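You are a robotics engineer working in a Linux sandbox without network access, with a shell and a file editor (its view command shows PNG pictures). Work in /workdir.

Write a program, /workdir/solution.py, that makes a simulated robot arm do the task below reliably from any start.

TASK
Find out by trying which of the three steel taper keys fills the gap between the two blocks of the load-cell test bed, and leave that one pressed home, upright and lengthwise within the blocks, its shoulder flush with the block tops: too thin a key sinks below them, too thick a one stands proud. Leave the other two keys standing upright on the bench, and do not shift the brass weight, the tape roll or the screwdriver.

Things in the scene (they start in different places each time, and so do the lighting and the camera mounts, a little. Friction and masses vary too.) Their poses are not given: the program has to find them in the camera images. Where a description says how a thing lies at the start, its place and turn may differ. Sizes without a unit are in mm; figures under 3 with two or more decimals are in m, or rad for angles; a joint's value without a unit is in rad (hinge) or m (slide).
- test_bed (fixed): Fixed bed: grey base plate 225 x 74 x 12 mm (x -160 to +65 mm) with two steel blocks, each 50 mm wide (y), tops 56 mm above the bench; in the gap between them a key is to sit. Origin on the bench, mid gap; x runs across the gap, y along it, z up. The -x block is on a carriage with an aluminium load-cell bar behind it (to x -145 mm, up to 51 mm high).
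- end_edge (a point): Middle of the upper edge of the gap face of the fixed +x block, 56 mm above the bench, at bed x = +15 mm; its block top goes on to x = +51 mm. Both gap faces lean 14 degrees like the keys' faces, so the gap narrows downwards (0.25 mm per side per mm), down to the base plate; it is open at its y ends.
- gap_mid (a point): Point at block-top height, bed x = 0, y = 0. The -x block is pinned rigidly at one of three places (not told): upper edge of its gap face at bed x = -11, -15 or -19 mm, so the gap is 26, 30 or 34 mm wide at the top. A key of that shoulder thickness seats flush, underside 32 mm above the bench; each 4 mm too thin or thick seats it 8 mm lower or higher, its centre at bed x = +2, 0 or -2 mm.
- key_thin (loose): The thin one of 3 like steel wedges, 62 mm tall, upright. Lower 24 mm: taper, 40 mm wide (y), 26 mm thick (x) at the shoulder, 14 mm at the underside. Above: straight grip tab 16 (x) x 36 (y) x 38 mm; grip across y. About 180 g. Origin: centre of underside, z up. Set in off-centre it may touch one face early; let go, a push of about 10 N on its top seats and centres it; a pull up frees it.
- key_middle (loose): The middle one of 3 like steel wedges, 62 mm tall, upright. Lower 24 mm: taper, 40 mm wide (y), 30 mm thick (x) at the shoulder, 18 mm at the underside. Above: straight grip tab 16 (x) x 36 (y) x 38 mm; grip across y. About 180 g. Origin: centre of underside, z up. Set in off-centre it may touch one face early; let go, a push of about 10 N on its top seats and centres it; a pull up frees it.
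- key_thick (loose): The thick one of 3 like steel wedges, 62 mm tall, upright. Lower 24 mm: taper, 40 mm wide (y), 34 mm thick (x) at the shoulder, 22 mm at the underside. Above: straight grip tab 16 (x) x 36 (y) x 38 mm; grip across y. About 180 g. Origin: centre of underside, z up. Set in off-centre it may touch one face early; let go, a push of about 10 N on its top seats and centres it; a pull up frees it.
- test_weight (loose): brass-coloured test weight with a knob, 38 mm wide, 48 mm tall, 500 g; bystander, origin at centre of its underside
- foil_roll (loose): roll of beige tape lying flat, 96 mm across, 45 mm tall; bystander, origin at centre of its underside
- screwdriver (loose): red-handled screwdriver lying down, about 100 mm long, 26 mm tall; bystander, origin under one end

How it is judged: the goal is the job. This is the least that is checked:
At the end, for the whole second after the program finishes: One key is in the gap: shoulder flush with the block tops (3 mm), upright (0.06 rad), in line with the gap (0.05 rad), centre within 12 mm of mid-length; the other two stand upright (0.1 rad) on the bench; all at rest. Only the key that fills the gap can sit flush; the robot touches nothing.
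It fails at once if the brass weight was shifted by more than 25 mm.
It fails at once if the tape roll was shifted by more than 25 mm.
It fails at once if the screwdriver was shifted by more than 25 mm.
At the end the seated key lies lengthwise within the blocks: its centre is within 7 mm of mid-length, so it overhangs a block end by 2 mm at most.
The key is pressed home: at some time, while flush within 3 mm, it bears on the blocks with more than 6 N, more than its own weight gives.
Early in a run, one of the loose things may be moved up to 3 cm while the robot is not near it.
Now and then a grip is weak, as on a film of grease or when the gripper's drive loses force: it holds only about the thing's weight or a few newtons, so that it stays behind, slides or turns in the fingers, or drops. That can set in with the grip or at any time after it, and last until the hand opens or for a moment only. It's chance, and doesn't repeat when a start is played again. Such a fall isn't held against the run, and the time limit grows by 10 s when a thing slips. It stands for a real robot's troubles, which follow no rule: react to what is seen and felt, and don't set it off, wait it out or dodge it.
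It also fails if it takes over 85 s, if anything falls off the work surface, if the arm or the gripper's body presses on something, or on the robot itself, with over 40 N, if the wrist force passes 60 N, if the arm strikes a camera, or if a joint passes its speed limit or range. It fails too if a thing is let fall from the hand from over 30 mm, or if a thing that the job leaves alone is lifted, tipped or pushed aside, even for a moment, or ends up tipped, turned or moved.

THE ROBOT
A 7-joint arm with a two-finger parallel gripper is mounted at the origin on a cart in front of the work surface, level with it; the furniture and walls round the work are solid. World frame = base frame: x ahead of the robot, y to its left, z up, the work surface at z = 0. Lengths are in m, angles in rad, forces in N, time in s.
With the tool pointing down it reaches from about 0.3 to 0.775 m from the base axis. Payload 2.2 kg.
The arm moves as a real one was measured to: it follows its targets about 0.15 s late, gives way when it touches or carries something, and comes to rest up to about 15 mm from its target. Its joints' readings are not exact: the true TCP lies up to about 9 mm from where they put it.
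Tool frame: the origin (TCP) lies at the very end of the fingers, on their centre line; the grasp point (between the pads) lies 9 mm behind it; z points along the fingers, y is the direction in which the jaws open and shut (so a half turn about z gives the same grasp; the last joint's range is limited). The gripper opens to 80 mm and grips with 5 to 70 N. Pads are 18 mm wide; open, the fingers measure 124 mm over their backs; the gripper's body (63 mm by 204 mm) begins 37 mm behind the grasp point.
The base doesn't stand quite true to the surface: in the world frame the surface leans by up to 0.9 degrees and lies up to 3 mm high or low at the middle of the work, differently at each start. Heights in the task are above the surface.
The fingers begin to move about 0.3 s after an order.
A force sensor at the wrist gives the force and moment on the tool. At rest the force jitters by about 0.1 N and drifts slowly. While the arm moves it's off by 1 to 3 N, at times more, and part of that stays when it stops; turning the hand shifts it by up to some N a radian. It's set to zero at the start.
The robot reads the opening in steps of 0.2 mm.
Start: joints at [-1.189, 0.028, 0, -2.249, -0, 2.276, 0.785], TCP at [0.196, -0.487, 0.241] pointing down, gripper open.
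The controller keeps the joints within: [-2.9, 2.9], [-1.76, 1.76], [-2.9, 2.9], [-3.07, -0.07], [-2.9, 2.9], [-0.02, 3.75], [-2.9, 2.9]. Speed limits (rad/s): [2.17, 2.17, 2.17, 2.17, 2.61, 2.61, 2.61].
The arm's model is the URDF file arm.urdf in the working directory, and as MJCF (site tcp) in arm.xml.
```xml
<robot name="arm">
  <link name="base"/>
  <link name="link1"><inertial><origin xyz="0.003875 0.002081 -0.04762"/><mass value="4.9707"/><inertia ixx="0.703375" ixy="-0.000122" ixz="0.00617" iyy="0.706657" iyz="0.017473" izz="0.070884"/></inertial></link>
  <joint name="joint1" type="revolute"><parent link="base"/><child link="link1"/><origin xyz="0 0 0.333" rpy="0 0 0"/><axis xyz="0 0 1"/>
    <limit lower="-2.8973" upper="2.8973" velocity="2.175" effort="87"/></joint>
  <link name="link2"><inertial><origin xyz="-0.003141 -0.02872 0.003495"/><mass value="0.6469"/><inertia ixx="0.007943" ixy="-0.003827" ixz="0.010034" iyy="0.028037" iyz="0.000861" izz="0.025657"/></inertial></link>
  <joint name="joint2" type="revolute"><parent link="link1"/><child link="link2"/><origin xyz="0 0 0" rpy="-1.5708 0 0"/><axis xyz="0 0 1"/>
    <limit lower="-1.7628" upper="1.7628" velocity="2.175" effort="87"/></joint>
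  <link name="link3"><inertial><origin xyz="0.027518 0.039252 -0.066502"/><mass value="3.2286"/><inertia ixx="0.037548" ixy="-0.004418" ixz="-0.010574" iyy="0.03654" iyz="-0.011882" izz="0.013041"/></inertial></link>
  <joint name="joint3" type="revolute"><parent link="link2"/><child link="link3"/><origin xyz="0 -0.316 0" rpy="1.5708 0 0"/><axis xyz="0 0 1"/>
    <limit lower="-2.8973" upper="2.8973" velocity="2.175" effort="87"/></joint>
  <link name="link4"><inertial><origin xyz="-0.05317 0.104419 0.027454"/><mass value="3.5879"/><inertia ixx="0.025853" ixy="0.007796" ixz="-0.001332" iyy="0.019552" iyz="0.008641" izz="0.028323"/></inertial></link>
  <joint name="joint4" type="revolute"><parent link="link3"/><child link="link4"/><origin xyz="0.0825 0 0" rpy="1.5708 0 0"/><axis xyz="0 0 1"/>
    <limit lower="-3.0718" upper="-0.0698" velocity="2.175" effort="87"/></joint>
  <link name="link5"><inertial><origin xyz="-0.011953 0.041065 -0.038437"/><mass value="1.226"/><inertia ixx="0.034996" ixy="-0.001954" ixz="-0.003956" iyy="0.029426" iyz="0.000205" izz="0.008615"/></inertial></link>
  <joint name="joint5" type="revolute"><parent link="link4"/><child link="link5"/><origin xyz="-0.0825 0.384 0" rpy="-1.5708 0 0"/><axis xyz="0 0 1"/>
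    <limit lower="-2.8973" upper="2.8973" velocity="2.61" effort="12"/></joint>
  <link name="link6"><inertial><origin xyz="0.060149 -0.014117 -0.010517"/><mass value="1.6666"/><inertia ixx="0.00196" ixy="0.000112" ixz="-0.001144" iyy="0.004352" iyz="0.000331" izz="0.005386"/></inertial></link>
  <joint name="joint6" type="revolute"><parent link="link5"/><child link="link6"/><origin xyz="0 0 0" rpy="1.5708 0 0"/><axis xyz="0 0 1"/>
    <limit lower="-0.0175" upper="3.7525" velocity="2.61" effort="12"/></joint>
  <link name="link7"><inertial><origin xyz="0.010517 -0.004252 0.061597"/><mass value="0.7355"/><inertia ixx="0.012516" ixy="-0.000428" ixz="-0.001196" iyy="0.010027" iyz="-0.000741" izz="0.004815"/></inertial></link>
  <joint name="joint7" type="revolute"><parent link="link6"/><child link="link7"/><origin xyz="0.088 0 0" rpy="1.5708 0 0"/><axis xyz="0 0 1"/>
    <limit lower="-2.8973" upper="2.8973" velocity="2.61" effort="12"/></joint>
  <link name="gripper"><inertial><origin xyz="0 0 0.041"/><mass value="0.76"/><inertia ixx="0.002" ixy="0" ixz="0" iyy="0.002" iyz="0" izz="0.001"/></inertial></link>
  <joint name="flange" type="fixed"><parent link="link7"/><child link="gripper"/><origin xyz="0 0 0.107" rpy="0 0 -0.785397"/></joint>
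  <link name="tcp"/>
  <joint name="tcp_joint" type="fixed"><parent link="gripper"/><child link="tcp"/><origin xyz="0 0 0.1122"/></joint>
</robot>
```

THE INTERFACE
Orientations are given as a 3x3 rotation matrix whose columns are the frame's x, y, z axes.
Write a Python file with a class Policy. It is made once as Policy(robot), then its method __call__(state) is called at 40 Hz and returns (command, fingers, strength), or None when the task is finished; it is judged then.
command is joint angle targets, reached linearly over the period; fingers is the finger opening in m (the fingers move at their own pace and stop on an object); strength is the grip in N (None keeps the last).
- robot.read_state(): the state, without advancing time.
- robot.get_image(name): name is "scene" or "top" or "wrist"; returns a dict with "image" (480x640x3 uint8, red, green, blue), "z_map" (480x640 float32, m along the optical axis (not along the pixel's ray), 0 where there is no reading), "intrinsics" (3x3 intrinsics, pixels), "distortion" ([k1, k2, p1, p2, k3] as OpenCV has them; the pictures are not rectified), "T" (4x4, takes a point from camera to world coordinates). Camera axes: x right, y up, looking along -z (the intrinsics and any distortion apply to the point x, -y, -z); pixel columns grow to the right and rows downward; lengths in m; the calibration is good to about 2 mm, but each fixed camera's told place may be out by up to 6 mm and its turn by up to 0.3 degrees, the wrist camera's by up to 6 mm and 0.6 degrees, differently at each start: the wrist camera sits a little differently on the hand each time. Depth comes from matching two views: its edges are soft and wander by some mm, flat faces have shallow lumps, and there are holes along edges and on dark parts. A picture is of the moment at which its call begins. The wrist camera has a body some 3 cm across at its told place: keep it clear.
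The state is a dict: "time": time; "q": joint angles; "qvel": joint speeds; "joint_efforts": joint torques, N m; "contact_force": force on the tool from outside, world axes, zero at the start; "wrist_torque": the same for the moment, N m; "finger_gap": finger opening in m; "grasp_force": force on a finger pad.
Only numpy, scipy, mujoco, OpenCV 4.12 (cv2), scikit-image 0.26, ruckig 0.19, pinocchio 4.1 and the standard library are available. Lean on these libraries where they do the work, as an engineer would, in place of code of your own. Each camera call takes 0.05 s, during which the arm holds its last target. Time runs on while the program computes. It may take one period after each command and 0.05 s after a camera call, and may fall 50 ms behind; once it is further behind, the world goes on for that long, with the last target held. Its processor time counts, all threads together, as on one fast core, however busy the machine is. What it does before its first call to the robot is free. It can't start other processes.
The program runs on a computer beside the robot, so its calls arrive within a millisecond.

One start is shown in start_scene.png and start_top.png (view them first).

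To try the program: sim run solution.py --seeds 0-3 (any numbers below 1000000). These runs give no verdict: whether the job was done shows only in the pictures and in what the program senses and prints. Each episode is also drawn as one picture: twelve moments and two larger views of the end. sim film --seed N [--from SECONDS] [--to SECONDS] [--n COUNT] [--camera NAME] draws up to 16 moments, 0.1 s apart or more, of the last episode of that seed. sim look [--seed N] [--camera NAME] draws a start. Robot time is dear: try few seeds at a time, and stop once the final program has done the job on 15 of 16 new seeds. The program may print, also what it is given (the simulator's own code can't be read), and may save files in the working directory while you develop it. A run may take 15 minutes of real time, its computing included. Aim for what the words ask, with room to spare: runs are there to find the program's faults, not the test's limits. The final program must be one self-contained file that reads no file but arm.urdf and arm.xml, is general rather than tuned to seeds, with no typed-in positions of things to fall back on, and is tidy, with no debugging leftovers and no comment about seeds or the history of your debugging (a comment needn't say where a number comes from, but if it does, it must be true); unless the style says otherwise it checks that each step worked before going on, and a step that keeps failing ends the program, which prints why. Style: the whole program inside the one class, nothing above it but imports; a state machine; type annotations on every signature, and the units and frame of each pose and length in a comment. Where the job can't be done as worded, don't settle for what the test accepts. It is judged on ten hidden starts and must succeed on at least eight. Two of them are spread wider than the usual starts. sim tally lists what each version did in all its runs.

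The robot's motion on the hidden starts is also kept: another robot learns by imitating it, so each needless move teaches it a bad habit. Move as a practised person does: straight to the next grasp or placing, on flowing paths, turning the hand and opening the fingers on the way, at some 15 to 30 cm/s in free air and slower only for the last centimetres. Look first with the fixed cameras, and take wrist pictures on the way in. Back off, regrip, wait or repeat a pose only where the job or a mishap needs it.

View /workdir/start_scene.png

View /workdir/start_top.png

```bash
cd /workdir; ls -la; cat arm.xml; sim --help; nproc; python -V
```

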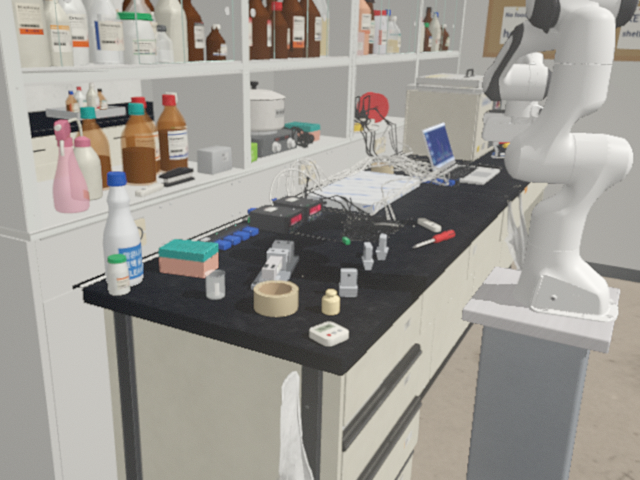

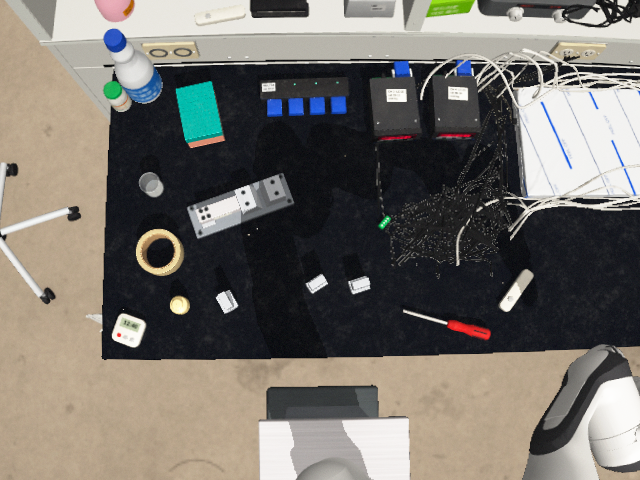

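```text
total 928
drwxr-xr-x  3 agent agent   4096 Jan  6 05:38 .
drwxr-xr-x 23 root  root    4096 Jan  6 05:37 ..
-rw-r--r--  1 agent agent   3571 Jan  1  1970 arm.urdf
-rw-r--r--  1 agent agent   2543 Jan  1  1970 arm.xml
drwxr-xr-x  2 agent agent   4096 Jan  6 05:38 pics
-rw-r--r--  1 agent agent 435116 Jan  1  1970 start_scene.png
-rw-r--r--  1 agent agent 489244 Jan  1  1970 start_top.png
<mujoco model="arm">
  <compiler angle="radian" eulerseq="XYZ"/>
  <worldbody>
    <body name="link1" pos="0 0 0.333" euler="0 0 0">
      <joint name="joint1" axis="0 0 1" range="-2.8973 2.8973" armature="0.135"/>
      <inertial pos="0.003875 0.002081 -0.04762" mass="4.9707" fullinertia="0.703375 0.706657 0.070884 -0.000122 0.00617 0.017473"/>
      <body name="link2" pos="0 0 0" euler="-1.5708 0 0">
        <joint name="joint2" axis="0 0 1" range="-1.7628 1.7628" armature="0.271"/>
        <inertial pos="-0.003141 -0.02872 0.003495" mass="0.6469" fullinertia="0.007943 0.028037 0.025657 -0.003827 0.010034 0.000861"/>
        <body name="link3" pos="0 -0.316 0" euler="1.5708 0 0">
          <joint name="joint3" axis="0 0 1" range="-2.8973 2.8973" armature="0.0984"/>
          <inertial pos="0.027518 0.039252 -0.066502" mass="3.2286" fullinertia="0.037548 0.03654 0.013041 -0.004418 -0.010574 -0.011882"/>
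          <body name="link4" pos="0.0825 0 0" euler="1.5708 0 0">
            <joint name="joint4" axis="0 0 1" range="-3.0718 -0.0698" armature="0.0771"/>
            <inertial pos="-0.05317 0.104419 0.027454" mass="3.5879" fullinertia="0.025853 0.019552 0.028323 0.007796 -0.001332 0.008641"/>
            <body name="link5" pos="-0.0825 0.384 0" euler="-1.5708 0 0">
              <joint name="joint5" axis="0 0 1" range="-2.8973 2.8973" armature="0.0378"/>
              <inertial pos="-0.011953 0.041065 -0.038437" mass="1.226" fullinertia="0.034996 0.029426 0.008615 -0.001954 -0.003956 0.000205"/>
              <body name="link6" pos="0 0 0" euler="1.5708 0 0">
                <joint name="joint6" axis="0 0 1" range="-0.0175 3.7525" armature="0.0402"/>
                <inertial pos="0.060149 -0.014117 -0.010517" mass="1.6666" fullinertia="0.00196 0.004352 0.005386 0.000112 -0.001144 0.000331"/>
                <body name="link7" pos="0.088 0 0" euler="1.5708 0 0">
                  <joint name="joint7" axis="0 0 1" range="-2.8973 2.8973" armature="0.0228"/>
                  <inertial pos="0.010517 -0.004252 0.061597" mass="0.7355" fullinertia="0.012516 0.010027 0.004815 -0.000428 -0.001196 -0.000741"/>
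                  <body name="gripper" pos="0 0 0.107" euler="0 0 -0.785397">
                    <inertial pos="0 0 0.041" mass="0.76" diaginertia="0.002 0.002 0.001"/>
                    <site name="tcp" pos="0 0 0.1122"/>
                  </body>
                </body>
              </body>
            </body>
          </body>
        </body>
      </body>
    </body>
  </worldbody>
</mujoco>usage: sim [-h] {run,look,film,tally} ...

positional arguments:
  {run,look,film,tally}

options:
  -h, --help            show this help message and exit
4
Python 3.13.15
```

```bash
cd /workdir; for c in run look film tally; do sim $c --help; done; ls pics; sim tally
```

```text
usage: sim run [-h] [--seeds SEEDS] [--film] program

positional arguments:
  program

options:
  -h, --help     show this help message and exit
  --seeds SEEDS
  --film
usage: sim look [-h] [--seed SEED] [--camera CAMERA]

options:
  -h, --help       show this help message and exit
  --seed SEED
  --camera CAMERA
usage: sim film [-h] [--seed SEED] [--from START] [--to STOP] [--n N]
                [--camera CAMERA]

options:
  -h, --help       show this help message and exit
  --seed SEED
  --from START
  --to STOP
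  --n N
  --camera CAMERA
usage: sim tally [-h] [program]

positional arguments:
  program

options:
  -h, --help  show this help message and exit
no runs yet
```

```bash
cd /workdir; for s in 1 2 3 4 5 6; do sim look --seed $s --camera top; done; sim look --seed 1 --camera wrist; ls pics
```

```text
picture: /workdir/pics/look_1.png
picture: /workdir/pics/look_2.png
picture: /workdir/pics/look_3.png
picture: /workdir/pics/look_4.png
picture: /workdir/pics/look_5.png
picture: /workdir/pics/look_6.png
picture: /workdir/pics/look_7.png
look_1.png
look_2.png
look_3.png
look_4.png
look_5.png
look_6.png
look_7.png
```

```bash
cd /workdir; python -c "
import cv2,numpy as np
I=[cv2.imread(f'pics/look_{i}.png') for i in range(1,7)]
print(I[0].shape)
cv2.imwrite('m.png',np.vstack([np.hstack(I[:3]),np.hstack(I[3:])]))"
```

View /workdir/m.png

View /workdir/pics/look_7.png

```text
(480, 640, 3)
```

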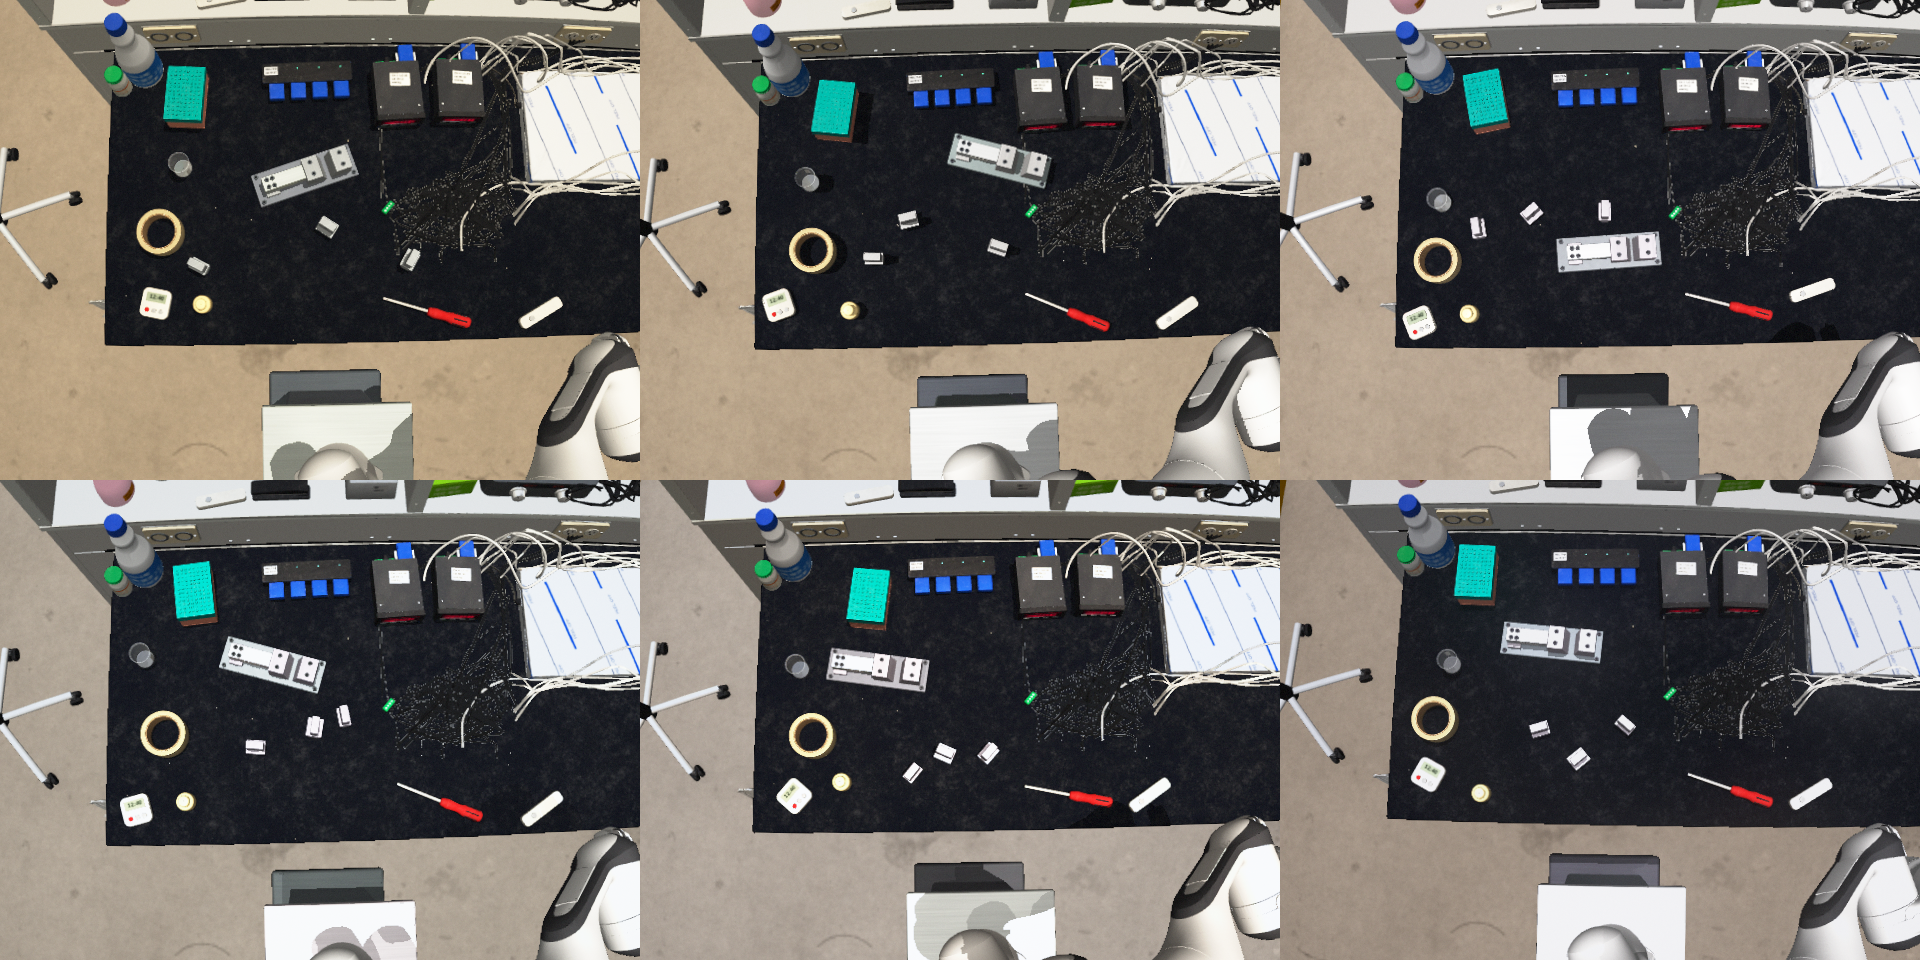

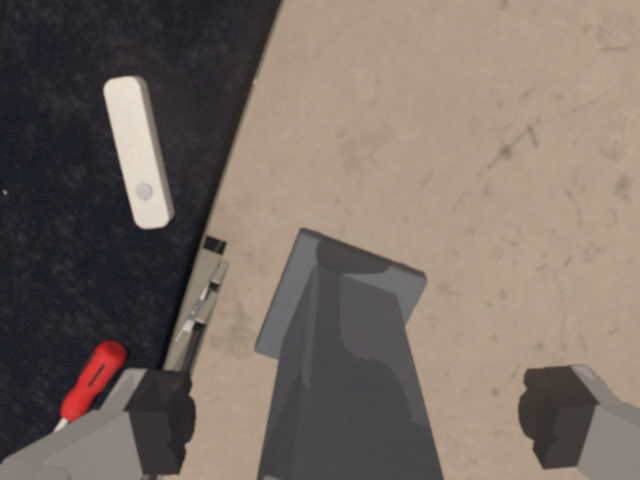

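```bash
cd /workdir; mkdir -p data; cat > probe0.py <<'E'
import numpy as np, pickle, time, os
class Policy:
    def __init__(s, robot): s.r=robot
    def __call__(s, st):
        d={n:s.r.get_image(n) for n in ('top','scene','wrist')}; d['st']=st
        n=len([f for f in os.listdir('data') if f.startswith('p0')])
        pickle.dump(d,open(f'data/p0_{time.time_ns()}.pk','wb'))
        print(st)
        for k in ('top','scene','wrist'): print(k,d[k]['T'].round(4),d[k]['intrinsics'],d[k]['distortion'])
        return None
E
sim run probe0.py --seeds 1-3; ls data
```

```text
seed 1: ran (1.45 s)
  peaks (forces smoothed over 0.04 s; joint_speed as a share of its limit): {'wrist_N': 0.08, 'joint_speed': 0.0}
  printed:
    {'time': 0.0, 'q': array([-1.18909941e+00,  3.18960378e-02,  1.00634427e-04, -2.24811865e+00,
           -2.03025550e-07,  2.27643403e+00,  7.85398789e-01]), 'qvel': array([-0.00122826, -0.0010688 ,  0.00145838,  0.00074976,  0.00081477,
            0.0013271 ,  0.00071077]), 'joint_efforts': array([  0.34290759, -30.10623999,   0.38851508,  21.44878824,
             0.48270353,   2.42472909,  -0.08207694]), 'contact_force': array([0., 0., 0.]), 'wrist_torque': array([ 0.00462899, -0.01059091,  0.00313343]), 'grasp_force': 0.0, 'finger_gap': 0.08048300000000001}
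    top [[-0.0191  0.9919 -0.1255  0.3372]
     [-0.9998 -0.0183  0.0075  0.0752]
     [ 0.0051  0.1257  0.9921  1.3595]
     [ 0.      0.      0.      1.    ]] [[633.90042463   0.         306.3100412 ]
     [  0.         633.90042463 234.73814555]
     [  0.           0.           1.        ]] [-0.16580342  0.          0.          0.          0.        ]
    scene [[-0.8945  0.1528 -0.42   -0.1226]
     [-0.4469 -0.2904  0.8461  1.431 ]
     [ 0.0073  0.9446  0.3281  0.5739]
     [ 0.      0.      0.      1.    ]] [[624.06440025   0.         324.72424995]
     [  0.         624.06440025 245.18764865]
     [  0.           0.           1.        ]] [0.07464619 0.         0.         0.         0.        ]
    wrist [[-9.280e-01  3.519e-01  1.224e-01  2.326e-01]
     [-3.726e-01 -8.765e-01 -3.047e-01 -5.483e-01]
     [ 1.000e-04 -3.284e-01  9.445e-01  3.327e-01]
     [ 0.000e+00  0.000e+00  0.000e+00  1.000e+00]] [[463.44062788   0.         324.86949842]
     [  0.         463.44062788 233.0024246 ]
     [  0.           0.           1.        ]] [-0.12434096  0.          0.          0.          0.        ]
seed 2: ran (1.45 s)
  peaks (forces smoothed over 0.04 s; joint_speed as a share of its limit): {'wrist_N': 0.05, 'joint_speed': 0.0}
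  printed:
    {'time': 0.0, 'q': array([-1.18909550e+00,  3.19033417e-02,  1.02649025e-04, -2.24811362e+00,
           -3.03598976e-06,  2.27643897e+00,  7.85400847e-01]), 'qvel': array([ 8.35743258e-04,  7.33224141e-05,  5.88091011e-04, -1.39903203e-03,
            7.37812324e-04,  6.98947919e-04,  2.53029873e-04]), 'joint_efforts': array([ -0.19975942, -30.01435769,  -0.1529882 ,  21.48484239,
             0.48210483,   2.42995912,  -0.09556055]), 'contact_force': array([0., 0., 0.]), 'wrist_torque': array([ 0.00116579,  0.00608202, -0.0033125 ]), 'grasp_force': 0.0, 'finger_gap': 0.08048300000000001}
    top [[-0.0291  0.9866 -0.1605  0.303 ]
     [-0.9994 -0.0316 -0.013   0.0521]
     [-0.0179  0.1601  0.9869  1.3849]
     [ 0.      0.      0.      1.    ]] [[633.90042463   0.         306.3100412 ]
     [  0.         633.90042463 234.73814555]
     [  0.           0.           1.        ]] [-0.16580342  0.          0.          0.          0.        ]
    scene [[-0.8975  0.1442 -0.4169 -0.1521]
     [-0.4411 -0.3016  0.8453  1.4059]
     [-0.0038  0.9425  0.3343  0.5846]
     [ 0.      0.      0.      1.    ]] [[624.06440025   0.         324.72424995]
     [  0.         624.06440025 245.18764865]
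     [  0.           0.           1.        ]] [0.07464619 0.         0.         0.         0.        ]
    wrist [[-9.280e-01  3.519e-01  1.224e-01  2.326e-01]
     [-3.726e-01 -8.765e-01 -3.047e-01 -5.483e-01]
     [ 1.000e-04 -3.284e-01  9.445e-01  3.327e-01]
     [ 0.000e+00  0.000e+00  0.000e+00  1.000e+00]] [[463.44062788   0.         324.86949842]
     [  0.         463.44062788 233.0024246 ]
     [  0.           0.           1.        ]] [-0.12434096  0.          0.          0.          0.        ]
seed 3: ran (1.45 s)
  peaks (forces smoothed over 0.04 s; joint_speed as a share of its limit): {'wrist_N': 0.07, 'joint_speed': 0.0}
  printed:
    {'time': 0.0, 'q': array([-1.18909818e+00,  3.18885781e-02,  9.96561337e-05, -2.24811595e+00,
            4.77913161e-06,  2.27642994e+00,  7.85401873e-01]), 'qvel': array([ 1.02616503e-04,  7.92121696e-04, -7.54461872e-04, -6.84005029e-04,
           -6.23642756e-05, -6.29174019e-05, -1.76475274e-04]), 'joint_efforts': array([ -0.44365313, -30.22844497,  -0.39557614,  21.36170984,
             0.4801205 ,   2.41896421,  -0.07888778]), 'contact_force': array([0., 0., 0.]), 'wrist_torque': array([-0.00308079, -0.00428286, -0.00654923]), 'grasp_force': 0.0, 'finger_gap': 0.08048300000000001}
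    top [[-0.0123  0.9871 -0.1598  0.3014]
     [-0.9999 -0.0136 -0.0069  0.0602]
     [-0.009   0.1597  0.9871  1.3755]
     [ 0.      0.      0.      1.    ]] [[633.90042463   0.         306.3100412 ]
     [  0.         633.90042463 234.73814555]
     [  0.           0.           1.        ]] [-0.16580342  0.          0.          0.          0.        ]
    scene [[-0.8941  0.1462 -0.4233 -0.1495]
     [-0.4478 -0.2786  0.8496  1.4211]
     [ 0.0063  0.9492  0.3146  0.5708]
     [ 0.      0.      0.      1.    ]] [[624.06440025   0.         324.72424995]
     [  0.         624.06440025 245.18764865]
     [  0.           0.           1.        ]] [0.07464619 0.         0.         0.         0.        ]
    wrist [[-9.280e-01  3.519e-01  1.224e-01  2.326e-01]
     [-3.726e-01 -8.765e-01 -3.047e-01 -5.483e-01]
     [ 1.000e-04 -3.284e-01  9.445e-01  3.327e-01]
     [ 0.000e+00  0.000e+00  0.000e+00  1.000e+00]] [[463.44062788   0.         324.86949842]
     [  0.         463.44062788 233.0024246 ]
     [  0.           0.           1.        ]] [-0.12434096  0.          0.          0.          0.        ]
3 run
p0_1799213938159494464.pk
p0_1799213938275815887.pk
p0_1799213938483595514.pk
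```

```bash
cd /workdir; cat > util.py <<'E'
import numpy as np, cv2, pickle, glob, mujoco
M=mujoco.MjModel.from_xml_path('arm.xml'); D=mujoco.MjData(M)
def fk(q):
    D.qpos[:]=q; mujoco.mj_kinematics(M,D); T=np.eye(4); T[:3,:3]=D.site_xmat[0].reshape(3,3); T[:3,3]=D.site_xpos[0]; return T
def cloud(s,T=None):
    u,v=np.meshgrid(np.arange(640.),np.arange(480.))
    n=cv2.undistortPoints(np.stack([u,v],-1).reshape(-1,1,2),s['intrinsics'],np.array(s['distortion'])).reshape(480,640,2)
    z=s['z_map']; P=np.stack([n[...,0]*z,-n[...,1]*z,-z],-1); T=s['T'] if T is None else T
    W=P@T[:3,:3].T+T[:3,3]; W[z==0]=np.nan; return W
def col(h,lo,hi):
    c=cv2.applyColorMap(np.clip(np.nan_to_num((h-lo)/(hi-lo))*255,0,255).astype(np.uint8),cv2.COLORMAP_TURBO); c[np.isnan(h)]=0; return c
E
python -c "
from util import *
np.set_printoptions(precision=4,suppress=True)
rows=[]
for f in sorted(glob.glob('data/p0*')):
    d=pickle.load(open(f,'rb')); print(np.linalg.inv(fk(d['st']['q']))@d['wrist']['T'])
    W=cloud(d['top']); sl=np.s_[110:330,120:460]
    rows.append(np.hstack([d['top']['image'][sl][...,::-1],col(W[...,2],-.01,.07)[sl]]))
cv2.imwrite('m.png',cv2.resize(np.vstack(rows),None,fx=2.5,fy=2.5,interpolation=0))
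W=cloud(d['wrist'],np.linalg.inv(fk(d['st']['q']))@d['wrist']['T']);
cv2.imwrite('m2.png',np.vstack([np.hstack([d['wrist']['image'][...,::-1],col(W[...,2],-.05,.01)]),np.hstack([d['scene']['image'][...,::-1],col(cloud(d['scene'])[...,2],-.01,.07)])]))
"
```

View /workdir/m.png

View /workdir/m2.png

```text
[[ 0.      0.9457  0.325   0.0703]
 [ 1.     -0.     -0.0001 -0.0115]
 [-0.0001  0.325  -0.9457 -0.0937]
 [ 0.      0.      0.      1.    ]]
[[ 0.      0.9457  0.325   0.0703]
 [ 1.     -0.     -0.0001 -0.0115]
 [-0.0001  0.325  -0.9457 -0.0937]
 [ 0.      0.      0.      1.    ]]
[[ 0.      0.9457  0.325   0.0703]
 [ 1.     -0.     -0.0001 -0.0115]
 [-0.0001  0.325  -0.9457 -0.0937]
 [ 0.      0.      0.      1.    ]]
```

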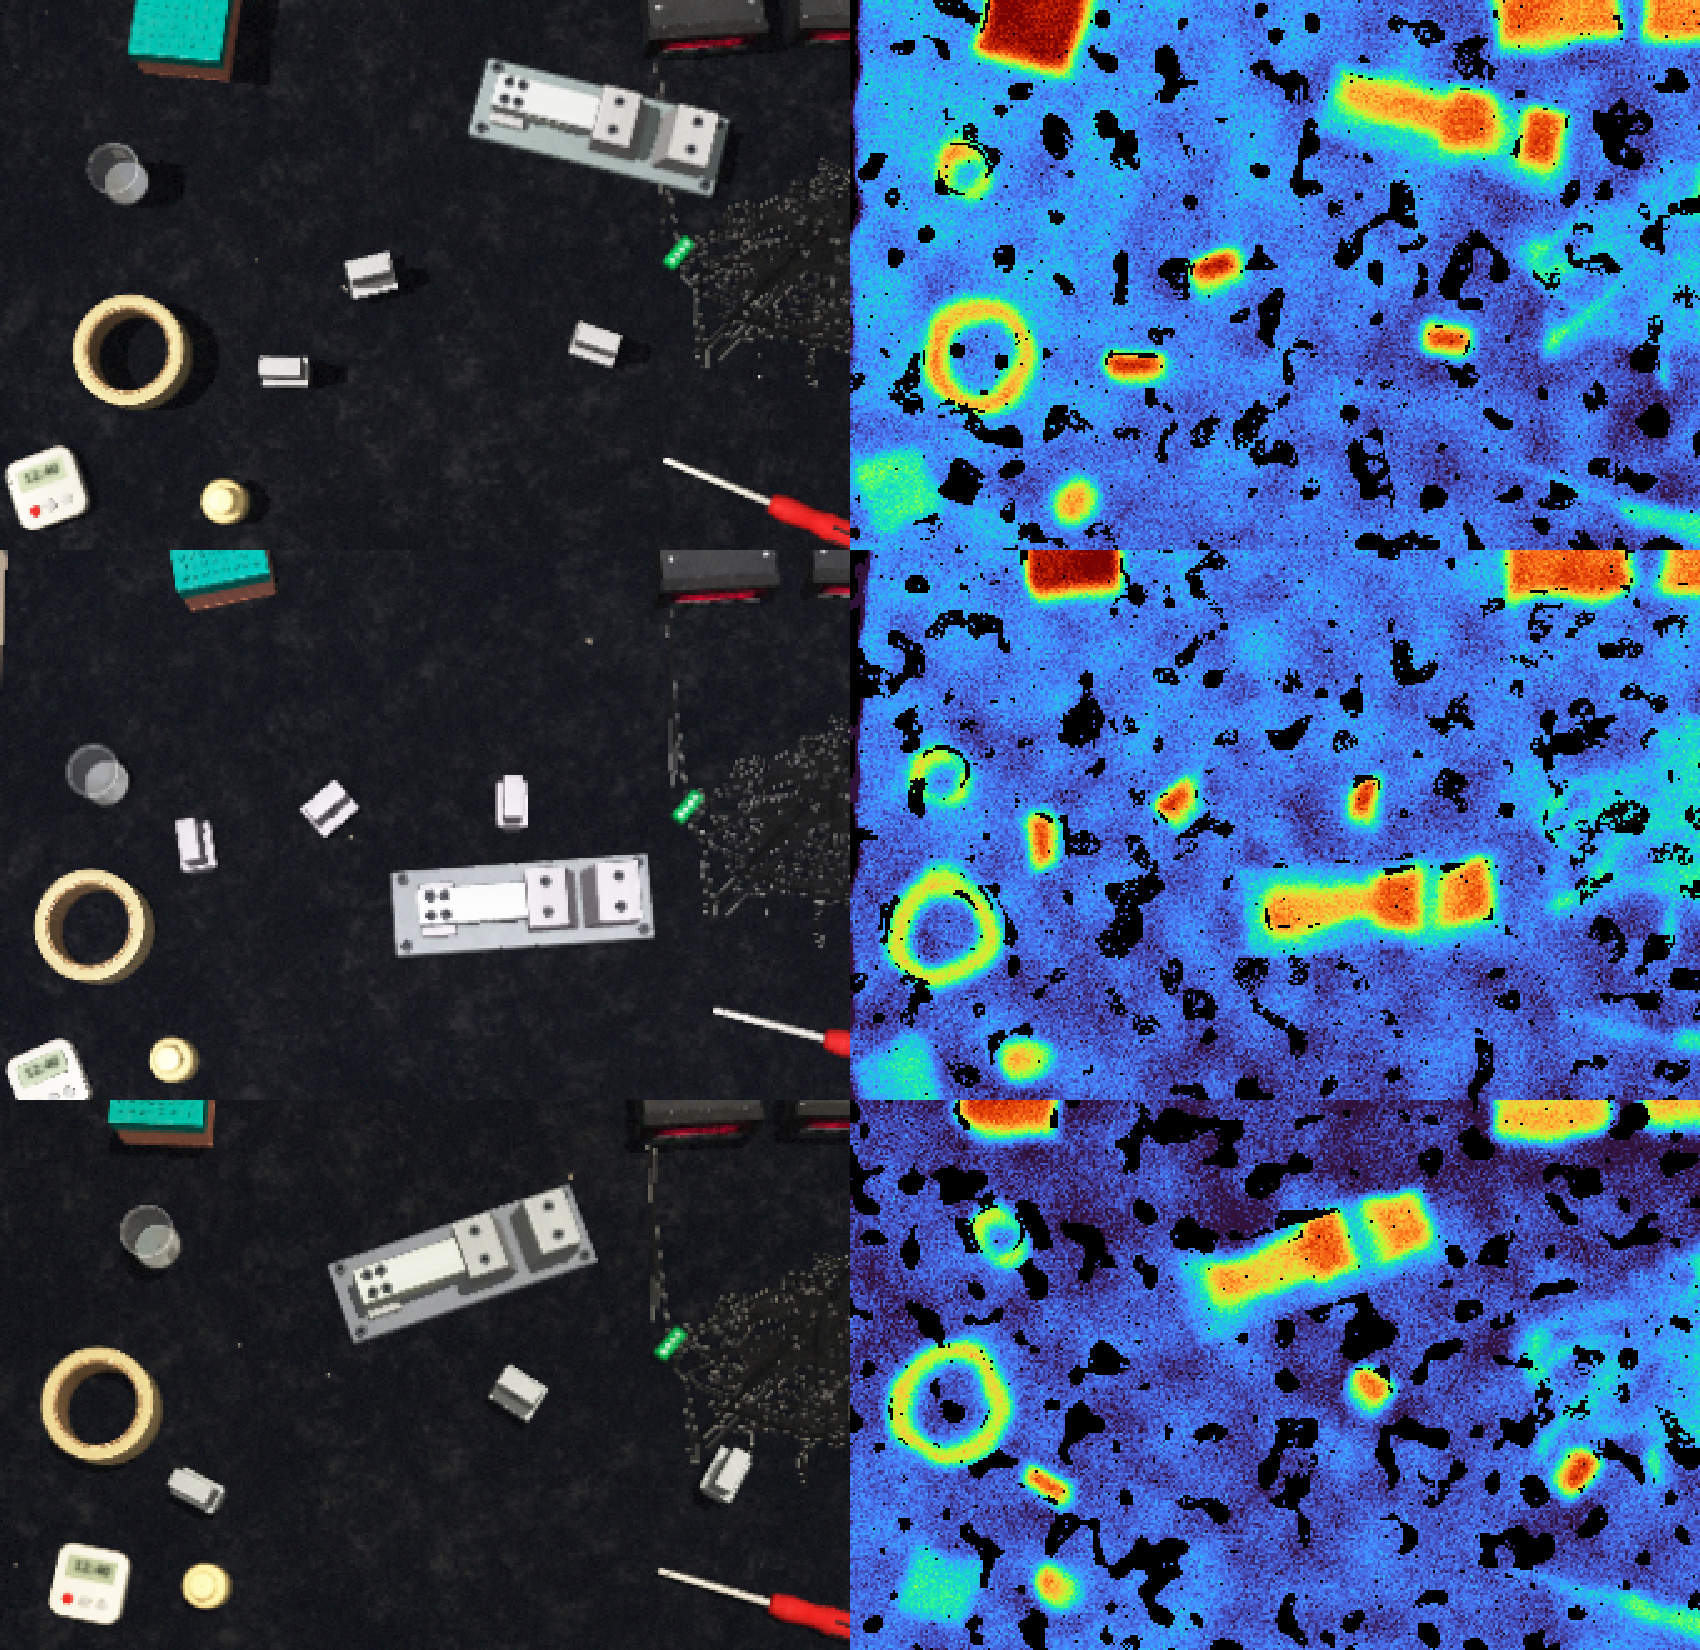

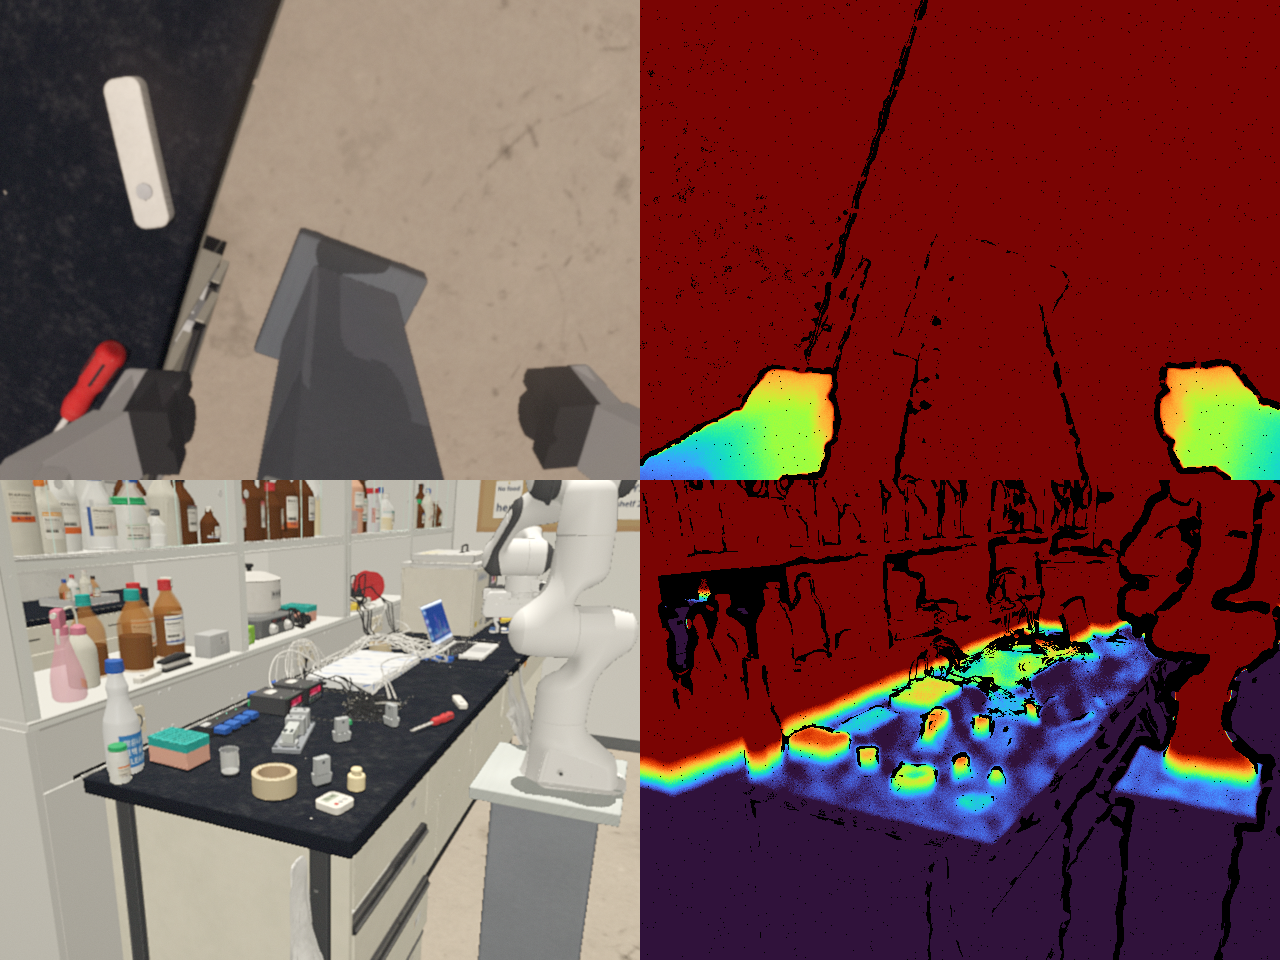

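```bash
cd /workdir; python -c "
from util import *
d=pickle.load(open(sorted(glob.glob('data/p0*'))[2],'rb')); W=cloud(d['top'])
for u,v in [(328,226),(325,163),(341,156),(311,167),(275,180),(410,259),(198,266)]: print(W[v,u])
"
cat > probe1.py <<'E'
import numpy as np, pickle, mujoco
from scipy.spatial.transform import Rotation as Ro
class Policy:
    def __init__(s, robot):
        s.r=robot; s.m=mujoco.MjModel.from_xml_path('arm.xml'); s.d=mujoco.MjData(s.m); s.g=None; s.log=[]; s.pics=[]; s.f=.08
    def fk(s,q):
        s.d.qpos[:]=q; mujoco.mj_kinematics(s.m,s.d); mujoco.mj_comPos(s.m,s.d); return s.d.site_xpos[0].copy(), s.d.site_xmat[0].reshape(3,3).copy()
    def ik(s,x):
        R=Ro.from_euler('z',x[3]).as_matrix()@np.diag([1,-1,-1.]); q=s.q.copy(); J=np.zeros((6,7))
        for i in range(4):
            p,r=s.fk(q); mujoco.mj_jacSite(s.m,s.d,J[:3],J[3:],0); e=np.r_[x[:3]-p,Ro.from_matrix(R@r.T).as_rotvec()]
            k=[0,1,3,4,5,6]; q[k]+=np.linalg.solve(J[:,k].T@J[:,k]+1e-6*np.eye(6),J[:,k].T@e) if False else np.linalg.lstsq(J[:,k],e,rcond=1e-4)[0]
        s.q=q
    def pic(s,tag):
        st=s.r.read_state(); p=s.r.get_image('wrist'); p['st']=st; p['tag']=tag; s.pics.append(p)
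    def mv(s,x,T,w=.8,mid=False):
        x0=s.x.copy(); t0=s.st['time']; x=np.array(x)
        while s.st['time']<t0+T+w:
            u=min(1,(s.st['time']+.025-t0)/T); s.x=x0+(x-x0)*(10*u**3-15*u**4+6*u**5); s.ik(s.x); yield
            if mid and u>.5: mid=False; s.pic('mid')
        s.pic('end')
    def run(s):
        s.q=np.array([-1.189, 0.028, 0, -2.249, -0, 2.276, 0.785]); p,R=s.fk(s.q); s.x=np.r_[p,-1.189]; s.pic('start')
        yield from s.mv([.53,.05,.2,-.6],3,mid=True)
        yield from s.mv([.53,.05,.11,-.6],1,mid=True)
        yield from s.mv([.65,.05,.2,-1.22],1.2,mid=True)
        yield from s.mv([.65,.05,.11,-1.22],1)
        s.f=.052
        yield from s.mv([.65,.05,.16,1.92],2.8)
        s.f=0.
        yield from s.mv([.65,.05,.10,1.92],1)
        s.f=.036
        yield from s.mv([.655,.05,.10,1.92],.5)
        yield from s.mv([.655,.055,.10,1.92],.5)
        yield from s.mv([.655,.055,.095,1.92],.5)
        pickle.dump((s.log,s.pics),open('data/p1.pk','wb'))
    def __call__(s, st):
        s.st=st
        if s.g is None: s.g=s.run()
        try: next(s.g)
        except StopIteration: return None
        s.log.append((st,s.q.copy(),s.x.copy()))
        return s.q,s.f,20
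E
```

```text
[0.52069612 0.01965068 0.04851798]
[0.66357935 0.02146404 0.01604987]
[ 0.67216294 -0.01207746  0.0416596 ]
[0.64636774 0.05270343 0.0533185 ]
[0.62182288 0.12935937 0.04374258]
[ 0.44737243 -0.1484503   0.05754362]
[0.44188756 0.29223664 0.04651172]
```

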